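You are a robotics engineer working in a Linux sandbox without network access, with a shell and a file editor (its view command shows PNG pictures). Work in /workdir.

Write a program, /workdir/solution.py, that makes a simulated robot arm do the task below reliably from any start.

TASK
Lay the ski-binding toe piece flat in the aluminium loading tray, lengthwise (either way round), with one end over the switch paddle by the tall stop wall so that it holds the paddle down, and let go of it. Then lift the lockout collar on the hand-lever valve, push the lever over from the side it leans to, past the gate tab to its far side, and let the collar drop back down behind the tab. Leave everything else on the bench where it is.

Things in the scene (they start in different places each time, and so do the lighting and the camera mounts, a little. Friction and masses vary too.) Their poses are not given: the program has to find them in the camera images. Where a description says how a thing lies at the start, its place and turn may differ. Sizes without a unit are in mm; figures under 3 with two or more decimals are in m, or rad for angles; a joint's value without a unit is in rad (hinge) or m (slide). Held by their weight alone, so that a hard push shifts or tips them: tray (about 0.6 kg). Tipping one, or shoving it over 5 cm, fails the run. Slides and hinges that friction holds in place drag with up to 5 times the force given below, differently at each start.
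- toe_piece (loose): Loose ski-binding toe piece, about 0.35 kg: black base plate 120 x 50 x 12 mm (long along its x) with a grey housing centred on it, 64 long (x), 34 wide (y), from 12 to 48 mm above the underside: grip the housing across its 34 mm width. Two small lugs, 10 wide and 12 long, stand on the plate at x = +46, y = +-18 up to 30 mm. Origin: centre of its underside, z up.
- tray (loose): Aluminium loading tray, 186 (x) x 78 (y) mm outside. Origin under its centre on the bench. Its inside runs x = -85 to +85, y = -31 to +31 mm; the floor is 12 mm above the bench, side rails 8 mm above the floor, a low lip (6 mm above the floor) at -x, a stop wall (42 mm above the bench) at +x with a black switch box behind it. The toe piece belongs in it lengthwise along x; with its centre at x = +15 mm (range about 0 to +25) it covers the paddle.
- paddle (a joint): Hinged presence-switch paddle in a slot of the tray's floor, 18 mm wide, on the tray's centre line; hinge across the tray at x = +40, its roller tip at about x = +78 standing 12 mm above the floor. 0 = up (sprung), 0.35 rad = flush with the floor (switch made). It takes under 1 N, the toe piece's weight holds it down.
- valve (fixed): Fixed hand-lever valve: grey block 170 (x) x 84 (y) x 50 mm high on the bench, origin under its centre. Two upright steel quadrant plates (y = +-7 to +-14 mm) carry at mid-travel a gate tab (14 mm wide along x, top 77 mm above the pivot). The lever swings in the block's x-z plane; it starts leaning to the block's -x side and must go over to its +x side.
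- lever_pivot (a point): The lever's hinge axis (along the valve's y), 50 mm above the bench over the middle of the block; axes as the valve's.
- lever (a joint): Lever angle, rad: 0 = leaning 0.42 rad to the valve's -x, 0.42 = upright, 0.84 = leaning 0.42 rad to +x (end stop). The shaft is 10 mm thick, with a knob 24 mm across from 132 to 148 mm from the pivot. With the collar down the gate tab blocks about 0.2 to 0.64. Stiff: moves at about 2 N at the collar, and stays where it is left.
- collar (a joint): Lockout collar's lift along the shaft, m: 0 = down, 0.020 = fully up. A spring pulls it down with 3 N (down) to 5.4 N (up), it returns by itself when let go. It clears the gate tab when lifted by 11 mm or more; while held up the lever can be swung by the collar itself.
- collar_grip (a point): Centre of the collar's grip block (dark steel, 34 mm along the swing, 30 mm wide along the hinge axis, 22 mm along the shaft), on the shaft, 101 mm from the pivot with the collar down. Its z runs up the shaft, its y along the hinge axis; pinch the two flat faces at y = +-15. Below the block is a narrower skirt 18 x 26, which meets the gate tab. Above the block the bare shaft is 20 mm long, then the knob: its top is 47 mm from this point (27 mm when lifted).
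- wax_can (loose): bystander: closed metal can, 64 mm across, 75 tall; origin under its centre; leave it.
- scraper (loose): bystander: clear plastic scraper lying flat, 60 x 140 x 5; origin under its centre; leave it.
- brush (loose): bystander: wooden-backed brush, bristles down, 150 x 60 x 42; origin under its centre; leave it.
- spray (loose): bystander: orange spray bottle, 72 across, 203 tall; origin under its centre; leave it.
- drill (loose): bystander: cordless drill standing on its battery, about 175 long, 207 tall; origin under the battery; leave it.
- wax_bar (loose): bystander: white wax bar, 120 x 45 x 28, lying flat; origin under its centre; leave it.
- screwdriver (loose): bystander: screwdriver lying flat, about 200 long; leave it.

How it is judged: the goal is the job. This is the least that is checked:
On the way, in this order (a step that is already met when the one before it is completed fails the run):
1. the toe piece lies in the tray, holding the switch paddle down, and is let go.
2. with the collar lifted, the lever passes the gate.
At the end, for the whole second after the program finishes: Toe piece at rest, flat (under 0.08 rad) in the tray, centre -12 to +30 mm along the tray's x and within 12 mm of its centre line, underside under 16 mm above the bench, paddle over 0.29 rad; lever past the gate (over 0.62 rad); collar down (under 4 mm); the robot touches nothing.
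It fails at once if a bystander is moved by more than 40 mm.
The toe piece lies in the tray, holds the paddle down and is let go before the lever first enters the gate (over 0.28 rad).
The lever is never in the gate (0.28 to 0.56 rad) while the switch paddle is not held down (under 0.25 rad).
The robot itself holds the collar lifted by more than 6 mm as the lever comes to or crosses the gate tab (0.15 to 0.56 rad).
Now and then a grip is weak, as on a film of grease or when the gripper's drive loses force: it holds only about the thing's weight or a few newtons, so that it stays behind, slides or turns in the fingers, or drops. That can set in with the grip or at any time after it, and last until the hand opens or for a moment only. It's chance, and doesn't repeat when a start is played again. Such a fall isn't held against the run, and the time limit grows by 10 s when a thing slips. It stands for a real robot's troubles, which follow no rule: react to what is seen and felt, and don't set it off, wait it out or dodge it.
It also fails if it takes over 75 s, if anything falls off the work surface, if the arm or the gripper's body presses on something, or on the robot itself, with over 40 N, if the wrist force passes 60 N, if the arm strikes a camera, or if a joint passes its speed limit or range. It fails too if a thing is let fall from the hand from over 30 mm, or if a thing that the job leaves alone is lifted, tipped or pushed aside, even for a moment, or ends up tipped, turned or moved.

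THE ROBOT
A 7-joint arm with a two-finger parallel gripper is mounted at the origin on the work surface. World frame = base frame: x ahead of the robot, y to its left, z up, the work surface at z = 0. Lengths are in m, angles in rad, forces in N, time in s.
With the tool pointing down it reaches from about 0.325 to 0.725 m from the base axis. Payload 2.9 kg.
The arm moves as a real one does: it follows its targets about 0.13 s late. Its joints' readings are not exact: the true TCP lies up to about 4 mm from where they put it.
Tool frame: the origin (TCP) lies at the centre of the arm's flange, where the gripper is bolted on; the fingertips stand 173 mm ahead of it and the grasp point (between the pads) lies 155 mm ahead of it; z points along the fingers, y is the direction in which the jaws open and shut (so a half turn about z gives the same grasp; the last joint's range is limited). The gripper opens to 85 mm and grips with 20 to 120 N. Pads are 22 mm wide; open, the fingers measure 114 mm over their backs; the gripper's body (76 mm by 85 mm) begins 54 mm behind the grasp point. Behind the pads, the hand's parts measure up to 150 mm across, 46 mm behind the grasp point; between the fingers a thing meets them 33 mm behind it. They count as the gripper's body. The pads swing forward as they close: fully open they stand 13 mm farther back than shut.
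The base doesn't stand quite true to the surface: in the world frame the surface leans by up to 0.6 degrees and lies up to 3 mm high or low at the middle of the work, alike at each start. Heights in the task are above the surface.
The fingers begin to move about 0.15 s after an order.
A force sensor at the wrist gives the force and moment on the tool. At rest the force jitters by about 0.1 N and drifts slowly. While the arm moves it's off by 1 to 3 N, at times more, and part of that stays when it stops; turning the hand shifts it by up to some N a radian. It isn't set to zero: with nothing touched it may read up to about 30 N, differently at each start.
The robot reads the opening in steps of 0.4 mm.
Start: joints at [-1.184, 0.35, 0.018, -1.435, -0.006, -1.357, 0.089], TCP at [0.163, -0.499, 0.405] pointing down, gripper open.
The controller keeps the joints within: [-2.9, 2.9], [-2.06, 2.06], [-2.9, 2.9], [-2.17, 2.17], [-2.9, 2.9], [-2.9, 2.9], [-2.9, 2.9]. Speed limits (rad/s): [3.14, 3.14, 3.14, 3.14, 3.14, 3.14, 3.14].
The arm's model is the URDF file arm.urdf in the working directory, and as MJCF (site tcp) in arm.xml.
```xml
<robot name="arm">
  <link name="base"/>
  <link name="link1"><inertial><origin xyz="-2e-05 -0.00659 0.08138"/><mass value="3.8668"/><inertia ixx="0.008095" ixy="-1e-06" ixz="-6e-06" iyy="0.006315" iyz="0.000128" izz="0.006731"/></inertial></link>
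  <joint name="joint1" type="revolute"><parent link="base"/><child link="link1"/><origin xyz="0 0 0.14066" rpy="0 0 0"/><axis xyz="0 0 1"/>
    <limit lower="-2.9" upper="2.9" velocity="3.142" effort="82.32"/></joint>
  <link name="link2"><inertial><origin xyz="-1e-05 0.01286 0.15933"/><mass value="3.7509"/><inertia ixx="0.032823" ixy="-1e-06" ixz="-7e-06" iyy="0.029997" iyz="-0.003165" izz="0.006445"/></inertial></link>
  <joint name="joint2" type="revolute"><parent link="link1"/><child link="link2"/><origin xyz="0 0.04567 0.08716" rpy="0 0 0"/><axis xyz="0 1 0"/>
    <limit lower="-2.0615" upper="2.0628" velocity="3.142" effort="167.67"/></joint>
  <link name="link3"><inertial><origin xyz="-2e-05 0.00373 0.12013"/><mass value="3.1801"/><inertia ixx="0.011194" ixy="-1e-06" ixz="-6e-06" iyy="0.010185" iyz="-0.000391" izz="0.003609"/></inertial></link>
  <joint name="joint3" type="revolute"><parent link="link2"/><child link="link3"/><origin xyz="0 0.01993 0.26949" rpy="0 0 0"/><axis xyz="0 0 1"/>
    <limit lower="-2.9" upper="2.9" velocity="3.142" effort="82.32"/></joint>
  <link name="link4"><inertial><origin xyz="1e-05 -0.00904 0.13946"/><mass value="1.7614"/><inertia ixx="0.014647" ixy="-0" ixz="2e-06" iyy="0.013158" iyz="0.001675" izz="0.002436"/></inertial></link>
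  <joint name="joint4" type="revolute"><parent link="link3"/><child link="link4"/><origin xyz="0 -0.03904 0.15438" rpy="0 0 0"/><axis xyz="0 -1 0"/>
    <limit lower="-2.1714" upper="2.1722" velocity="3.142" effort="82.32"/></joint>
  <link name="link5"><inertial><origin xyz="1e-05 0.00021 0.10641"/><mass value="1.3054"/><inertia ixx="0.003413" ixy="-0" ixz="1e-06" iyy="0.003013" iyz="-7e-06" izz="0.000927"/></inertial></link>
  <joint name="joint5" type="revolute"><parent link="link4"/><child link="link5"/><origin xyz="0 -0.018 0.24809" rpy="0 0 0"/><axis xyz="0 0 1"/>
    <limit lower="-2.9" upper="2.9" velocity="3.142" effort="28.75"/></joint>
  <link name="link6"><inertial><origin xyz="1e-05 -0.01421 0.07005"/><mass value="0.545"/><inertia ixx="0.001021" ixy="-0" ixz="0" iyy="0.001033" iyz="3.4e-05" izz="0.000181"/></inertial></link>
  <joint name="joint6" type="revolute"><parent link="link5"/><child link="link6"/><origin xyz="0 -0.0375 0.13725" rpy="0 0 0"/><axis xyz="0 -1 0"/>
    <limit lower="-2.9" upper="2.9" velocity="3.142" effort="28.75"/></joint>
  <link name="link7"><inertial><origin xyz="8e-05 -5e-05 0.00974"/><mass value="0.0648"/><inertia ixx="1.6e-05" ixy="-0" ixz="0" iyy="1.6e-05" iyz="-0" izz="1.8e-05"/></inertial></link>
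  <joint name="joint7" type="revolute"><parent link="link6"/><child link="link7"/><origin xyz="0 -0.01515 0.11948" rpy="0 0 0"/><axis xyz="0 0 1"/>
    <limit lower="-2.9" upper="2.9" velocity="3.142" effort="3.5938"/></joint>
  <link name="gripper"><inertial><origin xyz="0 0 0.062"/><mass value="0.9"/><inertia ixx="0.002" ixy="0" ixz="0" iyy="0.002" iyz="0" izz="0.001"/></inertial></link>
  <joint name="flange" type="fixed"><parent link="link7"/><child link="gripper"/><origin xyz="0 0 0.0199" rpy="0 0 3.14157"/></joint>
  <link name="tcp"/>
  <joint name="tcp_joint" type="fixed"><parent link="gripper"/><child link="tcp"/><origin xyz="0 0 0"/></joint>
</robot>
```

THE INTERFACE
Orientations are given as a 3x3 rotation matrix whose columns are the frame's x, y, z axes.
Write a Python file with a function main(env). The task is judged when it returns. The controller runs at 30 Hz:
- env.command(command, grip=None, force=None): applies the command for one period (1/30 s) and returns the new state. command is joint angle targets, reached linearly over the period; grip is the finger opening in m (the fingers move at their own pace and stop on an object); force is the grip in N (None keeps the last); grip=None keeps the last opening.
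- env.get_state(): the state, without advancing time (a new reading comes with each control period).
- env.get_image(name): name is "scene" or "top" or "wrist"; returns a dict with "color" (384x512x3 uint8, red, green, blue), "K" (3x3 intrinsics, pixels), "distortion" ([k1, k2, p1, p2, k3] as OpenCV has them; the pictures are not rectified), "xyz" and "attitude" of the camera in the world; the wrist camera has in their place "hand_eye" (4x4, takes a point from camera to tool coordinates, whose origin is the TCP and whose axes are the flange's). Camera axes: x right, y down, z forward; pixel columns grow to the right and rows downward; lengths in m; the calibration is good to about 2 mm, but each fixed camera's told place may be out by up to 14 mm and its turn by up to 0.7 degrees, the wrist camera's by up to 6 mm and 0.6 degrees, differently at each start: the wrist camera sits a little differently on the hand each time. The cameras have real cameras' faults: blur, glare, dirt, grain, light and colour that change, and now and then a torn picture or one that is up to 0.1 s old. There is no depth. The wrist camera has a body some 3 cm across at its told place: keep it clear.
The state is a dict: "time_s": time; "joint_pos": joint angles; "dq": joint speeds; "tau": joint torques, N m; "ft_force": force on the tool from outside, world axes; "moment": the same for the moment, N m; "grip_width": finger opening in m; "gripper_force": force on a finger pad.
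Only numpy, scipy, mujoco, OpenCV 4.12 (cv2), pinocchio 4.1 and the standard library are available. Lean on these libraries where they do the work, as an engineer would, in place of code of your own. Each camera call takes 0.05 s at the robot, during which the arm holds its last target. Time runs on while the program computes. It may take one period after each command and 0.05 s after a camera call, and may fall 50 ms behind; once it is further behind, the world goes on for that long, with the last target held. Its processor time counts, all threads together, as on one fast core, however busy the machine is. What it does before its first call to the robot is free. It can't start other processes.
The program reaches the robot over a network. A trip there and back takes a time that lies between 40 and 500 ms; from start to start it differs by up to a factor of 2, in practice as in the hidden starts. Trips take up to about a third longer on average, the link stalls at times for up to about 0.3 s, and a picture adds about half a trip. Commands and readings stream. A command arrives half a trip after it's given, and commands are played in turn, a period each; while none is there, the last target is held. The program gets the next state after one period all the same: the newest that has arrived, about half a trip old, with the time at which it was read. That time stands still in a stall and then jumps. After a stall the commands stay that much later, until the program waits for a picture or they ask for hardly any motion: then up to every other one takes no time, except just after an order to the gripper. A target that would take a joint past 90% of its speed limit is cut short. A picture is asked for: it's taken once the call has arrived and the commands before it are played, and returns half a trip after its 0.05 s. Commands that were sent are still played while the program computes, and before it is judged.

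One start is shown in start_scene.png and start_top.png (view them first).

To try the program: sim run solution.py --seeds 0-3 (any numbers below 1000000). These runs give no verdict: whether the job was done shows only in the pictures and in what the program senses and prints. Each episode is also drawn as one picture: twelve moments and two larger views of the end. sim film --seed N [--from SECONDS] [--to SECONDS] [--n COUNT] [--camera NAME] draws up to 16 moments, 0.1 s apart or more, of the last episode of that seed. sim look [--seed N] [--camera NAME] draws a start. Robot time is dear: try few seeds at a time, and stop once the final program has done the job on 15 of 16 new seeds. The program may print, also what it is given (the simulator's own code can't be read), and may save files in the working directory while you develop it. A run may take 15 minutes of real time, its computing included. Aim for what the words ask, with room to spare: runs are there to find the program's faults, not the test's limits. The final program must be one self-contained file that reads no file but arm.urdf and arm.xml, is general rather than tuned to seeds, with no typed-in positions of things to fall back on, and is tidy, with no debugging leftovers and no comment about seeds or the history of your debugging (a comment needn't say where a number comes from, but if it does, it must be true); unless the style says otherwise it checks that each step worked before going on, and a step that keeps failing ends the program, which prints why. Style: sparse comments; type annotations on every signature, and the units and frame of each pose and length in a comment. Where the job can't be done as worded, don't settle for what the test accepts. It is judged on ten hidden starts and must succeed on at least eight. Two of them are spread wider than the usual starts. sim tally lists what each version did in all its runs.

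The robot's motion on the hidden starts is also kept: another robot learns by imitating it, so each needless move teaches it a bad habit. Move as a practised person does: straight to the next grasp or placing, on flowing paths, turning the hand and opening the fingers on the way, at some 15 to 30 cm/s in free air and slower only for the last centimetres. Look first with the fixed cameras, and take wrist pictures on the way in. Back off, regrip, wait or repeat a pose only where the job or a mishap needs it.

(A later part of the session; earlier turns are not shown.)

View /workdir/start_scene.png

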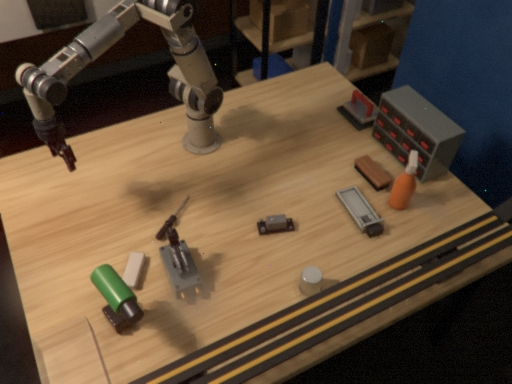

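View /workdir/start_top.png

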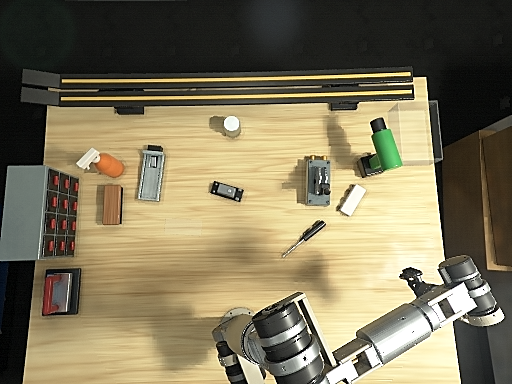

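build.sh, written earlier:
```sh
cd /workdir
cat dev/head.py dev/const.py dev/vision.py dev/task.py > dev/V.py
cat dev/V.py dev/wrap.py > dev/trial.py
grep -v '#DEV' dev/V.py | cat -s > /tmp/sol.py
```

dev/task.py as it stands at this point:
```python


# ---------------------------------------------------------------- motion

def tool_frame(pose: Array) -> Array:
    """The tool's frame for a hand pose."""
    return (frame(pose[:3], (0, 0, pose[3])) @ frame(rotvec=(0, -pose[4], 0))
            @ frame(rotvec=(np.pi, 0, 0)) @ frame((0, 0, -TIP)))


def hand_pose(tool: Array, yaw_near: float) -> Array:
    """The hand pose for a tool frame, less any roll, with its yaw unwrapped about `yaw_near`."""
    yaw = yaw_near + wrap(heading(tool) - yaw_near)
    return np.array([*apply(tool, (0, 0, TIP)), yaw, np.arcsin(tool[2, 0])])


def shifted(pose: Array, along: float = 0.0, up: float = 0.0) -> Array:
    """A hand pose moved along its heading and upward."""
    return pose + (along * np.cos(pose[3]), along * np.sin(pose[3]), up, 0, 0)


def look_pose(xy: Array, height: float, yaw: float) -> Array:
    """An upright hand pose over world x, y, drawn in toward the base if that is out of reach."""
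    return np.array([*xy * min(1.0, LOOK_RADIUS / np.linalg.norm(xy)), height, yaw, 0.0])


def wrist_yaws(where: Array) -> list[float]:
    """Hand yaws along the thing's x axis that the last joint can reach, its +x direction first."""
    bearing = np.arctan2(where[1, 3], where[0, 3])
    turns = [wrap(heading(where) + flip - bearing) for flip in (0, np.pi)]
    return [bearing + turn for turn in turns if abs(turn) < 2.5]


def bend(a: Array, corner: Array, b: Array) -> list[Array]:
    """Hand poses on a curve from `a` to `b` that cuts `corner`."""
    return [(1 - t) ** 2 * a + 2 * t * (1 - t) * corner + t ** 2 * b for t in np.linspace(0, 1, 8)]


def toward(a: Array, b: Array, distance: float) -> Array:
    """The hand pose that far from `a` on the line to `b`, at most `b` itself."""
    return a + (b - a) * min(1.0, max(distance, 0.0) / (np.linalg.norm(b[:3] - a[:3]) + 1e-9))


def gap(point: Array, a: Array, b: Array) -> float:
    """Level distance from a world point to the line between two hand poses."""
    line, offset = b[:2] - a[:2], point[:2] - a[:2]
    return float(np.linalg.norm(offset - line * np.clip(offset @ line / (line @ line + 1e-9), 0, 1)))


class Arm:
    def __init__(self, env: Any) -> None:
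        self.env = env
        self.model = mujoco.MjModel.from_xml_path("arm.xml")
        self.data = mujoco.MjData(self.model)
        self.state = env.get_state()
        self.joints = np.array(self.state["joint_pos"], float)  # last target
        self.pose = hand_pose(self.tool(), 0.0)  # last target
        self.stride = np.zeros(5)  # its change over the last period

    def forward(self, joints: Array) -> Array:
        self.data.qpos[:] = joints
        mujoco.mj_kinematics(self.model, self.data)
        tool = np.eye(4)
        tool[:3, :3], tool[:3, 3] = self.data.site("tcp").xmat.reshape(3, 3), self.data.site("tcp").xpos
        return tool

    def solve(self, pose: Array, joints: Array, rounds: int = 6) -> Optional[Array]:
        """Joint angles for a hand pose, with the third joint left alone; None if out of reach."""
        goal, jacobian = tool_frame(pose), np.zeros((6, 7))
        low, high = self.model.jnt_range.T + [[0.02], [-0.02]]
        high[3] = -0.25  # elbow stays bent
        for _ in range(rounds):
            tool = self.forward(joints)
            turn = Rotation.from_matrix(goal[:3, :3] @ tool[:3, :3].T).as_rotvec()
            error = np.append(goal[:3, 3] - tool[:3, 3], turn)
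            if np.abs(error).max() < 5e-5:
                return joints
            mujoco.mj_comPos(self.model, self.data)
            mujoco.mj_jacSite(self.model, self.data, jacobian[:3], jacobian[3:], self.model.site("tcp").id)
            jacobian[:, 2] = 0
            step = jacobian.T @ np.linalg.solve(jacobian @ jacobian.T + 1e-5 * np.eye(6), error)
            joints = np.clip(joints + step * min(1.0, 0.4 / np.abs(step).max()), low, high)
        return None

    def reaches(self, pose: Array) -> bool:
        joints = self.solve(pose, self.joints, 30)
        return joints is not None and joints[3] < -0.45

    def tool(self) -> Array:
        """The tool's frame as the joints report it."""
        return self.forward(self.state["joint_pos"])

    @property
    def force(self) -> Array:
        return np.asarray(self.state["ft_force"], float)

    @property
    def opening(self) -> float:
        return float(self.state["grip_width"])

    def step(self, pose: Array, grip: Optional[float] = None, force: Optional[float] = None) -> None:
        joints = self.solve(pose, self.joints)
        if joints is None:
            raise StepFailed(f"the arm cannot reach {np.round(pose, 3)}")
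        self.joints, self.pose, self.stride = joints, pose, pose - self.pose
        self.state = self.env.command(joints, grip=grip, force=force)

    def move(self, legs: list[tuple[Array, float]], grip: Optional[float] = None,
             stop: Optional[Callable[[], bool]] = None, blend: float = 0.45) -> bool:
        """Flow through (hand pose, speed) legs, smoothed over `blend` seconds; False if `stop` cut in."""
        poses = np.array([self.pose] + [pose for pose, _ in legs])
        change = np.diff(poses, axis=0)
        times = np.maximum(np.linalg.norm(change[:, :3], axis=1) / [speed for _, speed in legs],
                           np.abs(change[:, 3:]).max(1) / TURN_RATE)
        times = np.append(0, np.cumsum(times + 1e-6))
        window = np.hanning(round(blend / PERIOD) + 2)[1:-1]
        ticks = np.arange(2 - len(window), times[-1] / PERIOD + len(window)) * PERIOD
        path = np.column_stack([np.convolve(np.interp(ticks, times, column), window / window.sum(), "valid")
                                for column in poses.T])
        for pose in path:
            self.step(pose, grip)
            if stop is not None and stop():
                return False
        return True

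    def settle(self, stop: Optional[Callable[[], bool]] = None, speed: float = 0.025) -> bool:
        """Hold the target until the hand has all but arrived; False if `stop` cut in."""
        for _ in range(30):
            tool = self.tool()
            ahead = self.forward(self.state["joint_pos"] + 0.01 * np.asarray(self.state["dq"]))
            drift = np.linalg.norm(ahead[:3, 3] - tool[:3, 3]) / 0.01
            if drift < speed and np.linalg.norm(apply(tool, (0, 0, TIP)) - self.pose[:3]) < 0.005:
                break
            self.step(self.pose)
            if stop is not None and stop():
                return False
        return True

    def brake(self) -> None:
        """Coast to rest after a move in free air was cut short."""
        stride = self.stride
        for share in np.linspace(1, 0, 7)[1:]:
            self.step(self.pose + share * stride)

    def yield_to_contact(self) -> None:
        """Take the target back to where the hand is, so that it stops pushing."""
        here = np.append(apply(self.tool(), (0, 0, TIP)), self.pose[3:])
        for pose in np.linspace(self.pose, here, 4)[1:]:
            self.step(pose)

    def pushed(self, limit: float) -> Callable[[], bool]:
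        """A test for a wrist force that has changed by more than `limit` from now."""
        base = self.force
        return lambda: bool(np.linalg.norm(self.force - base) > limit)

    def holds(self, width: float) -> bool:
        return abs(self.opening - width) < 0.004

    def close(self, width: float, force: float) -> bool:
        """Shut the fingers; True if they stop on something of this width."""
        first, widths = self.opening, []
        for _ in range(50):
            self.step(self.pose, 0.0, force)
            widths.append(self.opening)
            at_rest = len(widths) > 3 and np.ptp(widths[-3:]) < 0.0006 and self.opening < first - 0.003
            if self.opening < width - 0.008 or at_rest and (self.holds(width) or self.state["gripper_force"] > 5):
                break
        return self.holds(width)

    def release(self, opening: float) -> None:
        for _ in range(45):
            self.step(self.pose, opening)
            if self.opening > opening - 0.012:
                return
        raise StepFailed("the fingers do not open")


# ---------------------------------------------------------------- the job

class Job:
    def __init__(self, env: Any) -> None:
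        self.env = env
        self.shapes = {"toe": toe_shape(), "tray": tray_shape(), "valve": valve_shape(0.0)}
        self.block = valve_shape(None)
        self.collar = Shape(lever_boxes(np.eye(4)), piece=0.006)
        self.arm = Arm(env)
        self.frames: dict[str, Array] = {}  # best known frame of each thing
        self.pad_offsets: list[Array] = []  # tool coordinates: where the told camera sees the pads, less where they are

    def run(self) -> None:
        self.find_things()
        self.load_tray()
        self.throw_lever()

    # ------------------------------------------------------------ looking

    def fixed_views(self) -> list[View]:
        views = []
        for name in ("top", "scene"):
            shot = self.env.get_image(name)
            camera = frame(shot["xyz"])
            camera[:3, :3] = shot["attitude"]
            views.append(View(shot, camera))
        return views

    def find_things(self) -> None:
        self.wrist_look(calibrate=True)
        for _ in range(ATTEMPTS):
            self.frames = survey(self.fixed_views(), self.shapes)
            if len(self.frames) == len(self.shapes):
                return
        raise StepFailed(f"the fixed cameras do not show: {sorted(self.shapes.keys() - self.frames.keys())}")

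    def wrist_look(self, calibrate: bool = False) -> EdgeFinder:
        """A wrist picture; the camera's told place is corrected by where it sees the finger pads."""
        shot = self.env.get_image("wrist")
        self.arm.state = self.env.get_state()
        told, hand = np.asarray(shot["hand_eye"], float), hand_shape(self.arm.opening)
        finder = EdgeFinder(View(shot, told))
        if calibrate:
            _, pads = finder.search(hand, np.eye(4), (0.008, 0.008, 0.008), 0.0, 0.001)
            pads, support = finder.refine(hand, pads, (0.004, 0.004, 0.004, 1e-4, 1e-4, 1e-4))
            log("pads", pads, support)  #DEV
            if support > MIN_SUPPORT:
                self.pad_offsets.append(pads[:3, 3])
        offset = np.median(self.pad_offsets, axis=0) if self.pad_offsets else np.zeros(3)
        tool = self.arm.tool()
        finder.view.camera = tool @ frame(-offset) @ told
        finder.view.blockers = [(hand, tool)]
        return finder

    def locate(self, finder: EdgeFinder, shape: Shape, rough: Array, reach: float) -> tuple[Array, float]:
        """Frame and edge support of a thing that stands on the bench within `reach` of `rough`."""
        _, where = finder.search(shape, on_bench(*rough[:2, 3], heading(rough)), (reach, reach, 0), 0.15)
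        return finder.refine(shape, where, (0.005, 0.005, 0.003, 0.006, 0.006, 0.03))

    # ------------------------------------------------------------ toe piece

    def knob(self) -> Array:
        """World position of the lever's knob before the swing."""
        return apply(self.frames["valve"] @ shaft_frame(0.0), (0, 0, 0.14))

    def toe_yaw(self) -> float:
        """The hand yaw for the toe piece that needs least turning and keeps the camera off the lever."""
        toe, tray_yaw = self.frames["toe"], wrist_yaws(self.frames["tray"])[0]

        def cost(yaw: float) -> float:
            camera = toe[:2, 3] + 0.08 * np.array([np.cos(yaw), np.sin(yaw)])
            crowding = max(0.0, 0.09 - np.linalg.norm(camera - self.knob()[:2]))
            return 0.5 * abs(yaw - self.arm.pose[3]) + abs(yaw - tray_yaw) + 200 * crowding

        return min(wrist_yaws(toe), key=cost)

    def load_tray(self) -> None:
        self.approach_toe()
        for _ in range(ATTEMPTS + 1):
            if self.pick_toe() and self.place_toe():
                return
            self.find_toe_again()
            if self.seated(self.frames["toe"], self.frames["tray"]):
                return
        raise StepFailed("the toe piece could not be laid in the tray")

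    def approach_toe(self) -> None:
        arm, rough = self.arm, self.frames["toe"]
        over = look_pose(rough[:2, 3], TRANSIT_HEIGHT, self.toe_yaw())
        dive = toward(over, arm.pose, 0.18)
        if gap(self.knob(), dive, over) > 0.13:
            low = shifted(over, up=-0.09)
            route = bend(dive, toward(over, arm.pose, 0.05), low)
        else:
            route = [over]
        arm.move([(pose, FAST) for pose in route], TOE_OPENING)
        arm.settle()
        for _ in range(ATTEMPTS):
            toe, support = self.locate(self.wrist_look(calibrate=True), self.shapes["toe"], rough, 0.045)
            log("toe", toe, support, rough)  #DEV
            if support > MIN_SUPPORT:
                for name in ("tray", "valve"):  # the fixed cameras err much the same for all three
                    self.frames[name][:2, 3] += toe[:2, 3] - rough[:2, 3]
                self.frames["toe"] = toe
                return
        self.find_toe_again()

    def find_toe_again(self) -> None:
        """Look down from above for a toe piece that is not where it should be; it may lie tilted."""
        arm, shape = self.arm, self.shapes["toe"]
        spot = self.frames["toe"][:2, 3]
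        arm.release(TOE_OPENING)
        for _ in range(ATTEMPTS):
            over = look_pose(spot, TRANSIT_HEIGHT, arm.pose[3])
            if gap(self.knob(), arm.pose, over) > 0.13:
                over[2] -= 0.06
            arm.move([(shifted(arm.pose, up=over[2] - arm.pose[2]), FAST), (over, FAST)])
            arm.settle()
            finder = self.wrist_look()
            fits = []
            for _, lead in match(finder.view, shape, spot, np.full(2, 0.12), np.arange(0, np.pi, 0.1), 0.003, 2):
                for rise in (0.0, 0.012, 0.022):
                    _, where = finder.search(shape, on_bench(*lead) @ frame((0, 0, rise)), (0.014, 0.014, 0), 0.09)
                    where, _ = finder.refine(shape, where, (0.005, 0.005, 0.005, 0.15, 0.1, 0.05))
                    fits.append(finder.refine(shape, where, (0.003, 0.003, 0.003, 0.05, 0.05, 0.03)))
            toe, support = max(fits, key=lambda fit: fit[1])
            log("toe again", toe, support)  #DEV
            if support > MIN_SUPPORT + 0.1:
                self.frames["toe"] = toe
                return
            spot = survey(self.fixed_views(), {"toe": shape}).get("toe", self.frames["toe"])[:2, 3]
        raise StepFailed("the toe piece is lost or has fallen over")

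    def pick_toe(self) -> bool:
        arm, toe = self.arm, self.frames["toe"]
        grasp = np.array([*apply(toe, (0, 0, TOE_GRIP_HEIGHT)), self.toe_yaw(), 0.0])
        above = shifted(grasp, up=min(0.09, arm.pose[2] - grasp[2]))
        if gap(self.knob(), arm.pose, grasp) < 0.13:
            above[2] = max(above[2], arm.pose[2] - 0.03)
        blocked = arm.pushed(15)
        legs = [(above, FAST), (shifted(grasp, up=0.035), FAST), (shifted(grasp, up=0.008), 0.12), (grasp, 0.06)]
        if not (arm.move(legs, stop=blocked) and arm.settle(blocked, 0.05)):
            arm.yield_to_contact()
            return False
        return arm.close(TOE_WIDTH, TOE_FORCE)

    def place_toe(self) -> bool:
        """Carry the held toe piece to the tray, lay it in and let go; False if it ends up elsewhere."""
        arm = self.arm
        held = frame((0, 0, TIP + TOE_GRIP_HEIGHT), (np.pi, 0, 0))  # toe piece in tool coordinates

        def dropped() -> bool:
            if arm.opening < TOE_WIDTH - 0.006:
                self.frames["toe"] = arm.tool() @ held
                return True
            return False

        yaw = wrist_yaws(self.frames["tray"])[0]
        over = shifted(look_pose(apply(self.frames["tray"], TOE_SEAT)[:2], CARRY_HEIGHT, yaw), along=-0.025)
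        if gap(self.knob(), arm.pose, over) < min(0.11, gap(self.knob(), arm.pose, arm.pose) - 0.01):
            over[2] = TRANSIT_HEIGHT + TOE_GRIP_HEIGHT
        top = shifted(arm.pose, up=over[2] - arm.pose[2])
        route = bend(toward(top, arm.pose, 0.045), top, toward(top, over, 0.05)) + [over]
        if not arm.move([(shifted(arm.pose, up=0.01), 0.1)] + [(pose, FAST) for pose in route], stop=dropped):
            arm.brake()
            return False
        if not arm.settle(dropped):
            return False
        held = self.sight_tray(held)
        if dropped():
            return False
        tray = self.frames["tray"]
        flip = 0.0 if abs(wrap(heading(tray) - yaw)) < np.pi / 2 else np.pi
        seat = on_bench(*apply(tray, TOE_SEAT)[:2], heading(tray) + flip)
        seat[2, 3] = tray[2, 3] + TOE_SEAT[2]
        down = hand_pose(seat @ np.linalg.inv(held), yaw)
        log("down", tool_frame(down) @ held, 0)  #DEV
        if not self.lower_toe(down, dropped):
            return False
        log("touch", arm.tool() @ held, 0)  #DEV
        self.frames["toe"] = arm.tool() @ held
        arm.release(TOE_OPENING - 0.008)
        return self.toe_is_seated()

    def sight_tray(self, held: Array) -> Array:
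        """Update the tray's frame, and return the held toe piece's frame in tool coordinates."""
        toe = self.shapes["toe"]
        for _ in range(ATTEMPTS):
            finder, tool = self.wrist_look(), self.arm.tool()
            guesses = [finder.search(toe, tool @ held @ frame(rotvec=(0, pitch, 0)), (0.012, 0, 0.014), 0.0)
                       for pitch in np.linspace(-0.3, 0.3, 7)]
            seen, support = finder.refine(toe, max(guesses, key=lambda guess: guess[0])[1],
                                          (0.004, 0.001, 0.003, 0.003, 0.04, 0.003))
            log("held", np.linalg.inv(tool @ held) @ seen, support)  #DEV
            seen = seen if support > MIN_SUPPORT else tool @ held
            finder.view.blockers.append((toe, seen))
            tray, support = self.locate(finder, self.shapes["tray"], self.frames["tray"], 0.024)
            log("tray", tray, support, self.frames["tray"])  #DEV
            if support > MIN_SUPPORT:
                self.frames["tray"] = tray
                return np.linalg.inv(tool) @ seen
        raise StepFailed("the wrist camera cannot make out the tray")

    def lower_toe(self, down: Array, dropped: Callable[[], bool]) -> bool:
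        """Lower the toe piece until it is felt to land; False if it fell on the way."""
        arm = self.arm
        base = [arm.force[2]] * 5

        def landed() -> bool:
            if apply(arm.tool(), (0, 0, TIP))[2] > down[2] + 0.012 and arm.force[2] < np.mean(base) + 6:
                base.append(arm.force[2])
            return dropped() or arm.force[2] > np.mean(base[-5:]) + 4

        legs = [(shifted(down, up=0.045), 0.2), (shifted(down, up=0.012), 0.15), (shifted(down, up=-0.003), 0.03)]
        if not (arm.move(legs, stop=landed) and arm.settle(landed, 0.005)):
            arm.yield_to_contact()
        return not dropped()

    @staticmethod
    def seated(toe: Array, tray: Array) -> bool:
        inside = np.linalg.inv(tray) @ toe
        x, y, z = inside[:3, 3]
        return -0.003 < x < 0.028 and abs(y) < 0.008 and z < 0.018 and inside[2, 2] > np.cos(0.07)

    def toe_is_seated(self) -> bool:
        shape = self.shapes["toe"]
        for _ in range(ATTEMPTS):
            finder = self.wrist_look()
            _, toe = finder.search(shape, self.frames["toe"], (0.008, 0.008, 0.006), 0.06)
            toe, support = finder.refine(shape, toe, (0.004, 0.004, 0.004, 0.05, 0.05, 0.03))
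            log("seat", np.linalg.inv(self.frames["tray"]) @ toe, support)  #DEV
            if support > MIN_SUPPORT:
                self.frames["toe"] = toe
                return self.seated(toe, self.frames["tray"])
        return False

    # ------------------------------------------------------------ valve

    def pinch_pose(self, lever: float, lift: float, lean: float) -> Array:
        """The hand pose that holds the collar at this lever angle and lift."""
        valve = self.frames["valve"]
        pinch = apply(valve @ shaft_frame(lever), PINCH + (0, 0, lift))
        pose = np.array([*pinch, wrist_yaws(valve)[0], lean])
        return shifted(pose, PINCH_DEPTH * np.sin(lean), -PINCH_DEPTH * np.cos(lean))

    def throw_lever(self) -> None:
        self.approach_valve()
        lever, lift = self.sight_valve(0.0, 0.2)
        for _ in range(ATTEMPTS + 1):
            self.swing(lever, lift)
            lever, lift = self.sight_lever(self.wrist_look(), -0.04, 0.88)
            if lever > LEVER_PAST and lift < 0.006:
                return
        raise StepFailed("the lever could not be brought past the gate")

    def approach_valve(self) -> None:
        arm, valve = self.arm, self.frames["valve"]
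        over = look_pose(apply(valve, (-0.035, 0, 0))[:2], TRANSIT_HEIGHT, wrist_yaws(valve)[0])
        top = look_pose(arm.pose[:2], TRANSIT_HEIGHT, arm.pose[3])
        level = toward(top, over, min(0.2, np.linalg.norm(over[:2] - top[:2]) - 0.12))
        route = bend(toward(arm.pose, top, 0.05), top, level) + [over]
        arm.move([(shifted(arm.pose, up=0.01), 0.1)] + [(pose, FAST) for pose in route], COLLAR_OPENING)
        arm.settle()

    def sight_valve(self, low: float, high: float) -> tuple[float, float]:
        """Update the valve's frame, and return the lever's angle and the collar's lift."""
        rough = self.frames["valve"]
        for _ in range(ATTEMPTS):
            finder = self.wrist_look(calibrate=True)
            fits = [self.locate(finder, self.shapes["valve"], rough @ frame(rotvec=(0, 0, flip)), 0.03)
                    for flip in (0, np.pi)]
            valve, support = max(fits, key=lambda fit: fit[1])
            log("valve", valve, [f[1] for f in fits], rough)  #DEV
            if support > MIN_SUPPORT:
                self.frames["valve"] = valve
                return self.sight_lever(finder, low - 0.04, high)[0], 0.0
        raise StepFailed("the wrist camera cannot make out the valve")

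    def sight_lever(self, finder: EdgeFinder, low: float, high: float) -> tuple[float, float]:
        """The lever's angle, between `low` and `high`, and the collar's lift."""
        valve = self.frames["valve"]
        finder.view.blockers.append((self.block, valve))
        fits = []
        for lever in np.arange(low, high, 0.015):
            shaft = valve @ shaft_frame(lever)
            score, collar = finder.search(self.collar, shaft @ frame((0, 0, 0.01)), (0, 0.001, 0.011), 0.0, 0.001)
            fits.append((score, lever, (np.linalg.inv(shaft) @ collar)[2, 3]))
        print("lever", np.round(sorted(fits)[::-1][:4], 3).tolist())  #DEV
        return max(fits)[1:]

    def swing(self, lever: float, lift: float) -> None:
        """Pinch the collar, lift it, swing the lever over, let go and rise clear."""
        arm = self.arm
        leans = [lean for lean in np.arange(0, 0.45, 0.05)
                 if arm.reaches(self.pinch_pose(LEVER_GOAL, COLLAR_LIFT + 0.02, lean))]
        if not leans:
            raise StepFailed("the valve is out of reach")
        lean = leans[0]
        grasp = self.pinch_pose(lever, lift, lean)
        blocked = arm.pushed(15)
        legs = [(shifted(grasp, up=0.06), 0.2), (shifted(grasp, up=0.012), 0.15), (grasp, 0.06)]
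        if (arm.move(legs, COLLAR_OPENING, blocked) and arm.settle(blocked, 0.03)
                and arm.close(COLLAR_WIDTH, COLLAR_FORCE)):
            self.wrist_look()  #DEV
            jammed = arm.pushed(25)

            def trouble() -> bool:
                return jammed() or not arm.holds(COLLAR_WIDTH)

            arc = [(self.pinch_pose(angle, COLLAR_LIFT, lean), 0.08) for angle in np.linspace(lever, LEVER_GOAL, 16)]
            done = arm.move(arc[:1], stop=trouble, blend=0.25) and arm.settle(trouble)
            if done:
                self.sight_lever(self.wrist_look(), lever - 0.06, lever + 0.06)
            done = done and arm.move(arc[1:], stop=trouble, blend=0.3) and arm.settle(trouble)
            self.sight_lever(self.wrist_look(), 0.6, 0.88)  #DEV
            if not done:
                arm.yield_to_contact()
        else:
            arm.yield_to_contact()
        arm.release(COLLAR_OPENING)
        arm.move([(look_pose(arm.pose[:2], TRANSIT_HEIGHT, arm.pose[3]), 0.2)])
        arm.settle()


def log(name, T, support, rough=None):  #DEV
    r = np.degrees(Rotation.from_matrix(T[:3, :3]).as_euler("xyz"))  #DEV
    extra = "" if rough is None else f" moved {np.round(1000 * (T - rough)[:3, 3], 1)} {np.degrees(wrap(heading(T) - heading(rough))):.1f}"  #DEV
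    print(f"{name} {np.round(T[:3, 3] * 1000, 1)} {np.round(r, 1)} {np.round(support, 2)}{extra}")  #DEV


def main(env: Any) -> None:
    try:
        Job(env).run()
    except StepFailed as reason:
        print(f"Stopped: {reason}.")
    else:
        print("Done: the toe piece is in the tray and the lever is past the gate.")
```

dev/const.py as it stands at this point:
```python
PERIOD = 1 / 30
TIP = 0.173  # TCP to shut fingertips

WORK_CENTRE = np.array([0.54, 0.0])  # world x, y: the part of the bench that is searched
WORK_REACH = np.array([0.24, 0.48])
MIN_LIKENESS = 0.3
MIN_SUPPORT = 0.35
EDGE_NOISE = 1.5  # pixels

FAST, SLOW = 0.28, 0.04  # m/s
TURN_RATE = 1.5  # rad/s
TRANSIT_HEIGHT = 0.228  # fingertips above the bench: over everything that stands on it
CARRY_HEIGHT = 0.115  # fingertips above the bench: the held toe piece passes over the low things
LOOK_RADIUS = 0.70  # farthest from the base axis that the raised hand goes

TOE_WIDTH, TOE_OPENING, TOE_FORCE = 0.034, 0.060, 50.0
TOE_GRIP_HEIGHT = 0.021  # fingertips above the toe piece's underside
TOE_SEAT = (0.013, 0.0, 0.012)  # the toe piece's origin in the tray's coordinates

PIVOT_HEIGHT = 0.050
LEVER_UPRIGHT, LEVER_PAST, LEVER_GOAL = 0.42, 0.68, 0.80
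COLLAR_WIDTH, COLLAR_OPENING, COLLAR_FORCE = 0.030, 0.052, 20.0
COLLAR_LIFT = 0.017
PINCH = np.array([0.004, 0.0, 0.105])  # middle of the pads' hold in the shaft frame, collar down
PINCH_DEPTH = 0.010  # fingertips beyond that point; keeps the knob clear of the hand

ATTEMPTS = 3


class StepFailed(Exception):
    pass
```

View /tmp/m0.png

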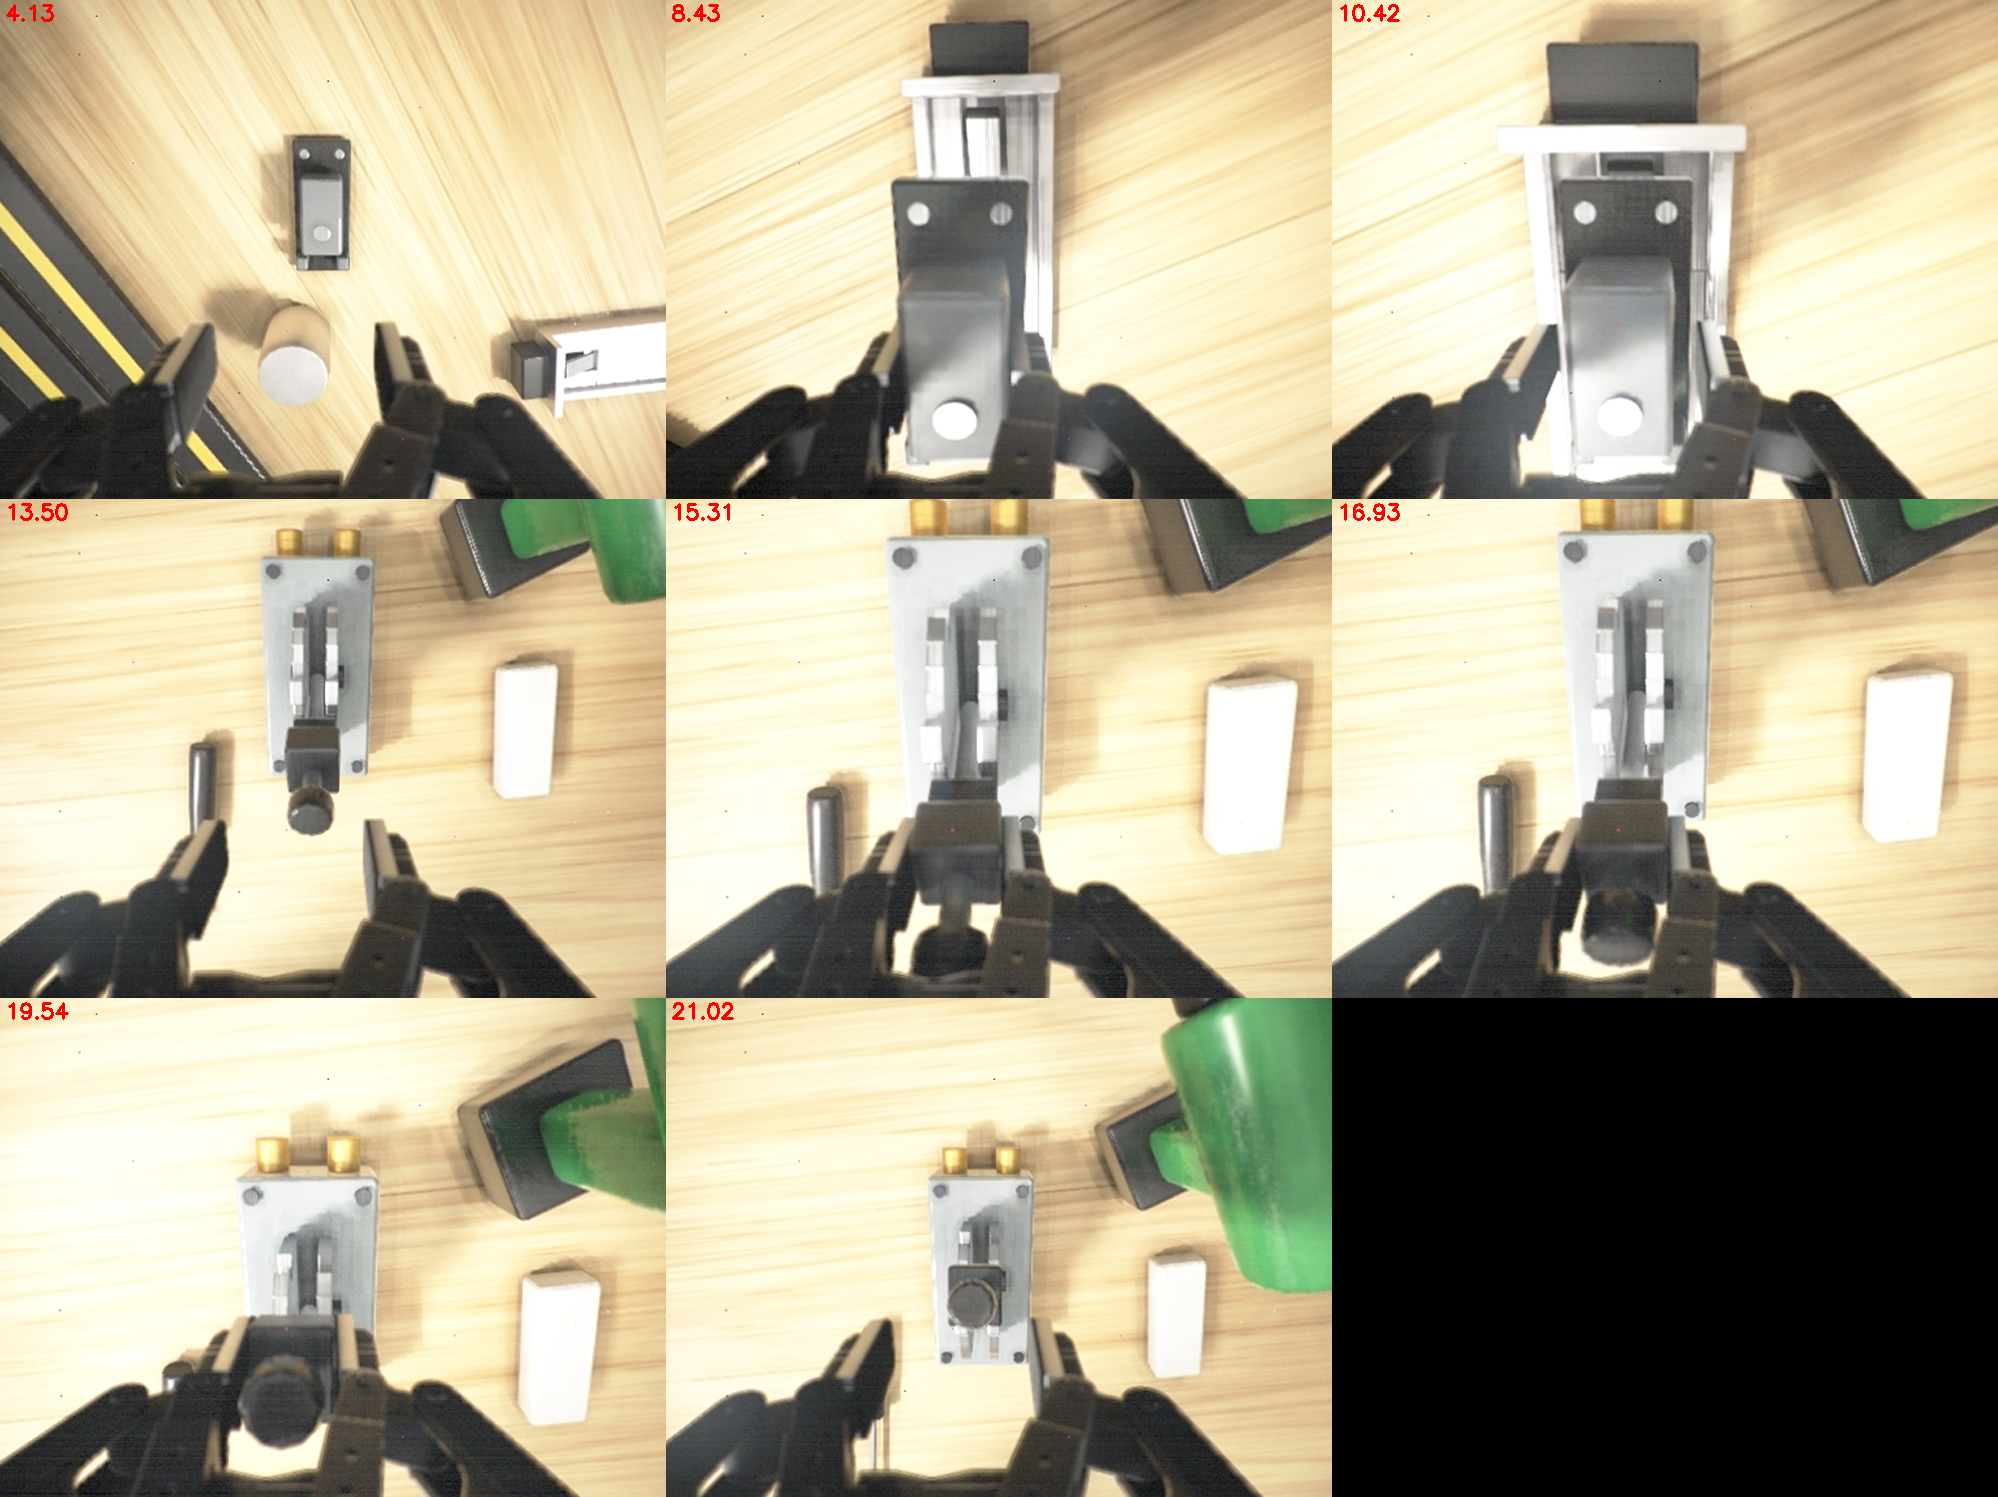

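```bash
cd /workdir; python - <<'E'
s=open('dev/task.py').read()
a=s.index('    def throw_lever');b=s.index('    def approach_valve')
s=s[:a]+'''    def pinch_state(self) -> tuple[float, float]:
        """The lever angle and collar lift that the hand's real place stands for."""
        x, _, z = apply(np.linalg.inv(self.frames["valve"]) @ self.arm.tool(), (0, 0, TIP - PINCH_DEPTH))
        radius = np.hypot(x, z - PIVOT_HEIGHT)
        return float(LEVER_UPRIGHT + np.arcsin(x / radius) - np.arcsin(PINCH[0] / radius)), float(radius - PINCH[2])

    def throw_lever(self) -> None:
        self.approach_valve()
        lever = self.sight_valve()
        for _ in range(ATTEMPTS + 1):
            lean = self.valve_lean()
            if self.pinch_collar(lever, lean) and self.lift_collar(lever, lean):
                self.swing(lever, lean)
            self.let_go_of_collar()
            lever = self.sight_lever(self.wrist_look(), 0.86)
            if lever > LEVER_PAST:
                return
            print(f"The lever stopped at {lever:.2f} rad; gripping the collar again.")
        raise StepFailed("the lever could not be brought past the gate")

'''+s[b:]
a=s.index('    def sight_valve');b=s.index('def log(')
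s=s[:a]+'''    def sight_valve(self) -> float:
        """Update the valve's frame, and return the lever's angle."""
        rough = self.frames["valve"]
        for _ in range(ATTEMPTS):
            finder = self.wrist_look(calibrate=True)
            fits = [self.locate(finder, self.shapes["valve"], rough @ frame(rotvec=(0, 0, flip)), 0.03)
                    for flip in (0, np.pi)]
            valve, support = max(fits, key=lambda fit: fit[1])
            log("valve", valve, [f[1] for f in fits], rough)  #DEV
            if support > MIN_SUPPORT:
                self.frames["valve"] = valve
                return self.sight_lever(finder, GATE[0])
        raise StepFailed("the wrist camera cannot make out the valve")

    def sight_lever(self, finder: EdgeFinder, highest: float) -> float:
        """The angle of the lever while nothing holds it."""
        valve = self.frames["valve"]
        finder.view.blockers.append((self.block, valve))
        angles = np.arange(-0.015, highest, 0.015)
        scores = [finder.search(self.collar, valve @ shaft_frame(angle) @ frame((0, 0, resting_lift(angle))),
                                (0, 0.002, 0.001), 0.0, 0.001)[0] for angle in angles]
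        best = angles[np.argmax(scores)]; print("lever", round(best, 3), round(max(scores), 1), "rival", np.round(max([(s, a) for s, a in zip(scores, angles) if abs(a - best) > .08]), 2))  #DEV
        return float(angles[np.argmax(scores)])

    def valve_lean(self) -> float:
        """The least lean of the hand that brings the end of the swing within reach."""
        for lean in sorted(np.arange(-0.4, 0.41, 0.05), key=abs):
            if self.arm.reaches(self.pinch_pose(LEVER_AIM, MOST_PULL, lean)):
                return float(lean)
        raise StepFailed("the valve is out of reach")

    def pinch_collar(self, lever: float, lean: float) -> bool:
        arm, grasp = self.arm, self.pinch_pose(lever, resting_lift(lever), lean)
        legs = [(shifted(grasp, up=0.06), 0.2), (shifted(grasp, up=0.012), 0.15), (grasp, 0.06)]
        return arm.move(legs, COLLAR_OPENING, arm.pushed(15)) and arm.close(COLLAR_WIDTH, COLLAR_FORCE)

    def pull(self, lever: float, lean: float) -> None:
        """One period at this lever angle, trimming the target so that the soft arm holds the lift."""
        shortfall = COLLAR_LIFT - self.pinch_state()[1]
        self.lift_aim = float(np.clip(self.lift_aim + 1.5 * PERIOD * shortfall, COLLAR_LIFT - 0.004, MOST_PULL))
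        self.arm.step(self.pinch_pose(lever, self.lift_aim, lean))

    def lift_collar(self, lever: float, lean: float) -> bool:
        """Raise the pinched collar; False unless the wrist camera shows it clear of the gate tab."""
        arm = self.arm
        self.lift_aim = COLLAR_LIFT + SPRING_SAG
        arm.move([(self.pinch_pose(lever, self.lift_aim, lean), 0.08)], blend=0.25)
        for tick in range(45):
            if self.pinch_state()[1] > COLLAR_LIFT - 0.003 or not arm.holds(COLLAR_WIDTH):
                break
            if tick < 4:
                arm.step(arm.pose)
            else:
                self.pull(lever, lean)
        for _ in range(2):
            finder = self.wrist_look()
            shaft = self.frames["valve"] @ shaft_frame(self.pinch_state()[0])
            _, collar = finder.search(self.collar, shaft @ frame((0, 0, 0.01)), (0.001, 0.002, 0.012), 0.0, 0.001)
            seen = (np.linalg.inv(shaft) @ collar)[2, 3]
            print("lift", round(seen, 4), np.round(self.pinch_state(), 4), round(self.lift_aim, 4), lean)  #DEV
            if seen > GATE_LIFT and arm.holds(COLLAR_WIDTH):
                return True
        return False

    def swing(self, lever: float, lean: float) -> None:
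        """Take the lever over by its lifted collar; stops early if that jams or slips."""
        arm = self.arm
        jammed = arm.pushed(28)
        angles = smooth([lever, LEVER_AIM], [(LEVER_AIM - lever) / SWING_RATE], 0.3)[:, 0]
        top_up = np.minimum(LEVER_AIM + 0.004 * np.maximum(np.arange(-5, 35), 0), LEVER_AIM + 0.1)
        for tick, angle in enumerate([*angles, *top_up]):
            self.pull(angle, lean)
            arrived = tick >= len(angles) and self.pinch_state()[0] > LEVER_GOAL
            if arrived or jammed() or not arm.holds(COLLAR_WIDTH):
                print("swing end", np.round(self.pinch_state(), 4), tick - len(angles), jammed(), arm.opening, round(self.lift_aim, 4))  #DEV
                return

    def let_go_of_collar(self) -> None:
        arm = self.arm
        arm.yield_to_contact()
        arm.release(COLLAR_OPENING)
        arm.move([(shifted(arm.pose, up=0.05), 0.2), (look_pose(arm.pose[:2], TRANSIT_HEIGHT, arm.pose[3]), 0.2)])
        arm.settle()


'''+s[b:]
a=s.index('        times = np.append(0, np.cumsum');b=s.index('            self.step(pose, grip)')
s=s[:a]+"        for pose in smooth(poses, times, blend):\n"+s[b:]
s=s.replace('''class Arm:''','''def smooth(points: Any, durations: Any, blend: float) -> Array:
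    """A row per period along the lines between `points`, with corners and ends eased over `blend` seconds."""
    times = np.append(0, np.cumsum(np.maximum(durations, 1e-6)))
    window = np.hanning(round(blend / PERIOD) + 2)[1:-1]
    ticks = np.arange(2 - len(window), times[-1] / PERIOD + len(window)) * PERIOD
    return np.column_stack([np.convolve(np.interp(ticks, times, column), window / window.sum(), "valid")
                            for column in np.reshape(points, (len(times), -1)).T])


class Arm:''')
s=s.replace('''class Job:''','''def resting_lift(lever: float) -> float:
    """The lift of the collar when let go: in the gate it rides on the tab."""
    return GATE_LIFT if GATE[0] + 0.04 < lever < GATE[1] - 0.02 else 0.0


class Job:''')
s=s.replace('''        if not (arm.move(legs, stop=blocked) and arm.settle(blocked, 0.05)):''','''        if not arm.move(legs, stop=blocked):''')
s=s.replace('''less where they are
''','''less where they are
        self.lift_aim = COLLAR_LIFT  # the lift that the arm's target stands for
''')
s=s.replace('''            seen, support = finder.refine(toe, max(guesses, key=lambda guess: guess[0])[1],
                                          (0.004, 0.001, 0.003, 0.003, 0.04, 0.003))
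''','''            seen, support = finder.refine(toe, max(guesses, key=lambda guess: guess[0])[1],
                                          (0.004, 0.001, 0.003, 0.003, 0.04, 0.003))
            log("held0", np.linalg.inv(tool @ held) @ seen, support)  #DEV
            if abs(seen[2, 0]) < 0.07:  # it has not turned in the fingers
                seen[:3, :3] = (tool @ held)[:3, :3]
                seen, support = finder.refine(toe, seen, (0.004, 0.001, 0.003, 0.003, 1e-4, 0.003))
''')
open('dev/task.py','w').write(s)
s=open('dev/const.py').read()
s=s.replace("LEVER_UPRIGHT, LEVER_PAST, LEVER_GOAL = 0.42, 0.68, 0.80\n",'''GATE, GATE_LIFT = (0.2, 0.64), 0.011
LEVER_UPRIGHT, LEVER_PAST, LEVER_GOAL = 0.42, 0.68, 0.77
LEVER_AIM = 0.87  # the soft arm trails its target while it drags the lever
SWING_RATE = 0.75  # rad/s
''').replace("COLLAR_LIFT = 0.017\n","COLLAR_LIFT, SPRING_SAG, MOST_PULL = 0.0175, 0.004, 0.030\n")
open('dev/const.py','w').write(s)
E
sh dev/build.sh; sim run dev/trial.py --seeds 1-4
```

```text
seed 1: ran (21.41 s, 0.75 s of it while the program computed)
  peaks (forces smoothed over 0.04 s; joint_speed as a share of its limit): {'wrist_N': 17.49, 'joint_speed': 0.3}
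  printed:
     0.14 pads [-2.6 -2.1 -1.5] [ 0. -0. -0.] 0.49
     4.63 pads [-2.8 -2.2 -0.6] [ 0. -0. -0.] 0.55
     4.63 toe [537.5  60.6  -2.3] [ 0.  -0.  46.5] 0.83 moved [  3.7 -17.1  -2.3] 1.5
     9.10 held0 [-0.2  0.1 -1.2] [0.  0.4 0. ] 0.52
     9.10 held [-0.3  0.2 -1.4] [ 0. -0.  0.] 0.56
     9.10 tray [ 6.144e+02 -2.389e+02  4.000e-01] [-0.  -0.  20.4] 0.72 moved [4.7 3.8 0.4] -0.4
     9.10 down [ 626.6 -234.4   12.4] [ 0.  -0.  20.4] 0
    10.60 touch [ 626.  -236.7   10.2] [-0.  -0.  20.1] 0
    11.15 seat [11.9 -0.8  7.2] [-0.2 -0.7 -0.5] 0.5
    14.13 pads [-2.9 -2.4 -2.5] [-0. -0. -0.] 0.57
    14.17 valve [618.8 215.5  -4.3] [ -0.2  -0.  -24.6] [0.74 0.63] moved [-4.1  7.9 -4.3] -0.3
    lever 0.135 20.7 rival [13.15 -0.02]
    lift 0.014 [0.1312 0.0156] 0.0234 -1.1102230246251565e-16
    swing end [0.7781 0.0175] 1 False 0.029699999999999997 0.0204
    lever 0.825 10.9 rival [9.38 0.55]
    Done: the toe piece is in the tray and the lever is past the gate.
    log 2.794
seed 2: ran (20.21 s, 0.69 s of it while the program computed)
  peaks (forces smoothed over 0.04 s; joint_speed as a share of its limit): {'wrist_N': 11.31, 'joint_speed': 0.22}
  printed:
     0.21 pads [-4.6  2.5  1. ] [-0.  0. -0.] 0.57
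     4.25 pads [-4.9  2.5 -0.9] [-0. -0.  0.] 0.65
     4.25 toe [584.5  -4.6  -2.8] [1.000e-01 0.000e+00 1.178e+02] 0.85 moved [-13.2  -2.4  -2.8] -2.2
     8.12 held0 [-0.5 -0.5 -0.6] [ 0.   0.6 -0. ] 0.56
     8.12 held [-0.4 -0.6 -1.1] [ 0.  0. -0.] 0.55
     8.12 tray [540.8 277.7  -0.8] [  0.    0.  -19.3] 0.72 moved [-2.9 -5.7 -0.8] 1.4
     8.12 down [553.1 273.4  11.2] [  0.    0.  -19.3] 0
     9.62 touch [553.9 272.1   8.5] [  0.    0.  -19.4] 0
    10.17 seat [12.7  0.7 14.4] [-0.3  0.2 -3.1] 0.39
    13.27 pads [-4.3  2.6 -1.7] [-0. -0.  0.] 0.57
    13.32 valve [ 627.7 -237.    -4.5] [-0.2 -0.   1.3] [0.8  0.68] moved [ 2.4  3.4 -4.5] 1.3
    lever 0.09 21.1 rival [14.53  0.  ]
    lift 0.02 [0.0916 0.0156] 0.0215 -1.1102230246251565e-16
    swing end [0.781  0.0165] 1 False 0.029699999999999997 0.0218
    lever 0.81 8.9 rival [5.69 0.52]
    Done: the toe piece is in the tray and the lever is past the gate.
    log 0.704
seed 3: ran (20.03 s, 0.69 s of it while the program computed)
  peaks (forces smoothed over 0.04 s; joint_speed as a share of its limit): {'wrist_N': 11.16, 'joint_speed': 0.2}
  printed:
     0.10 pads [ 0.6  2.1 -2.8] [ 0. -0. -0.] 0.69
     4.19 pads [ 0.2  2.1 -3.7] [-0. -0.  0.] 0.69
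     4.19 toe [582.6  31.2  -3. ] [-1.000e-01  0.000e+00  1.119e+02] 0.88 moved [-5.4 11.2 -3. ] 1.2
     7.90 held0 [-2.6 -0.3 -1.3] [ 0.   0.6 -0. ] 0.63
     7.90 held [-2.8 -0.2 -1.6] [ 0.  0. -0.] 0.6
     7.90 tray [441.3 246.8  -0.9] [  0.    0.1 -18.8] 0.71 moved [-1.8 -4.5 -0.9] 1.9
     7.90 down [453.7 242.6  11.1] [  0.    0.  -18.8] 0
     9.38 touch [453.6 242.8   8.5] [  0.   -0.  -18.6] 0
     9.81 seat [12.2  1.2  7.4] [1.6 1.4 0. ] 0.65
    13.07 pads [ 0.7  2.2 -4.1] [-0. -0.  0.] 0.71
    13.12 valve [ 580.5 -306.4   -3.3] [ -0.   -0.1 -21.7] [0.75 0.68] moved [ 4.   1.5 -3.3] -1.0
    lever 0.15 20.4 rival [14.54  0.03]
    lift 0.021 [0.1441 0.0164] 0.0241 -1.1102230246251565e-16
    swing end [0.7963 0.0162] 0 False 0.029699999999999997 0.0233
    lever 0.81 7.5 rival [7.25 0.52]
    Done: the toe piece is in the tray and the lever is past the gate.
    log 8.398
seed 4: ran (24.86 s, 0.82 s of it while the program computed)
  peaks (forces smoothed over 0.04 s; joint_speed as a share of its limit): {'wrist_N': 11.01, 'joint_speed': 0.41}
  printed:
     0.14 pads [1.1 2.3 3.5] [ 0.  0. -0.] 0.53
     3.88 pads [0.8 2.  4.6] [ 0. -0. -0.] 0.54
     3.88 toe [565.5 -54.   -2.9] [-0.   0.  10.4] 0.83 moved [ 7.8  1.2 -2.9] 1.1
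     8.98 toe again [561.5 -49.2  -4.2] [ 1.2  1.1 11.4] 0.84
    13.00 held0 [-1.9 -0.  -0.8] [0.  1.3 0. ] 0.55
    13.00 held [-1.5 -0.1  0.1] [0. 0. 0.] 0.5
    13.00 tray [600.4 234.5  -1.4] [ -0.    0.1 -19.8] 0.81 moved [ 1.5 -3.1 -1.4] 1.0
    13.00 down [612.7 230.1  10.6] [  0.   -0.  -19.8] 0
    14.39 touch [613.1 231.2  11.4] [  0.   -0.1 -19.6] 0
    14.93 seat [12.5  1.4 10.4] [ 1.1  2.5 -0. ] 0.64
    17.83 pads [1.1 2.  2.2] [-0. -0. -0.] 0.61
    17.89 valve [ 606.2 -189.5   -3.6] [ 0.1 -0.1  3.8] [0.74 0.63] moved [ 6.5  1.3 -3.6] -0.5
    lever 0.12 16.6 rival [12.76 -0.02]
    lift 0.016 [0.1182 0.0151] 0.022 -1.1102230246251565e-16
    swing end [0.786 0.016] 1 False 0.029699999999999997 0.0223
    lever 0.825 14.7 rival [8.38 0.55]
    Done: the toe piece is in the tray and the lever is past the gate.
    log 20.903
seed 1 drawn, picture: /workdir/pics/film_7_1.png
seed 2 drawn, picture: /workdir/pics/film_7_2.png
seed 3 drawn, picture: /workdir/pics/film_7_3.png
seed 4 drawn, picture: /workdir/pics/film_7_4.png
4 run
```

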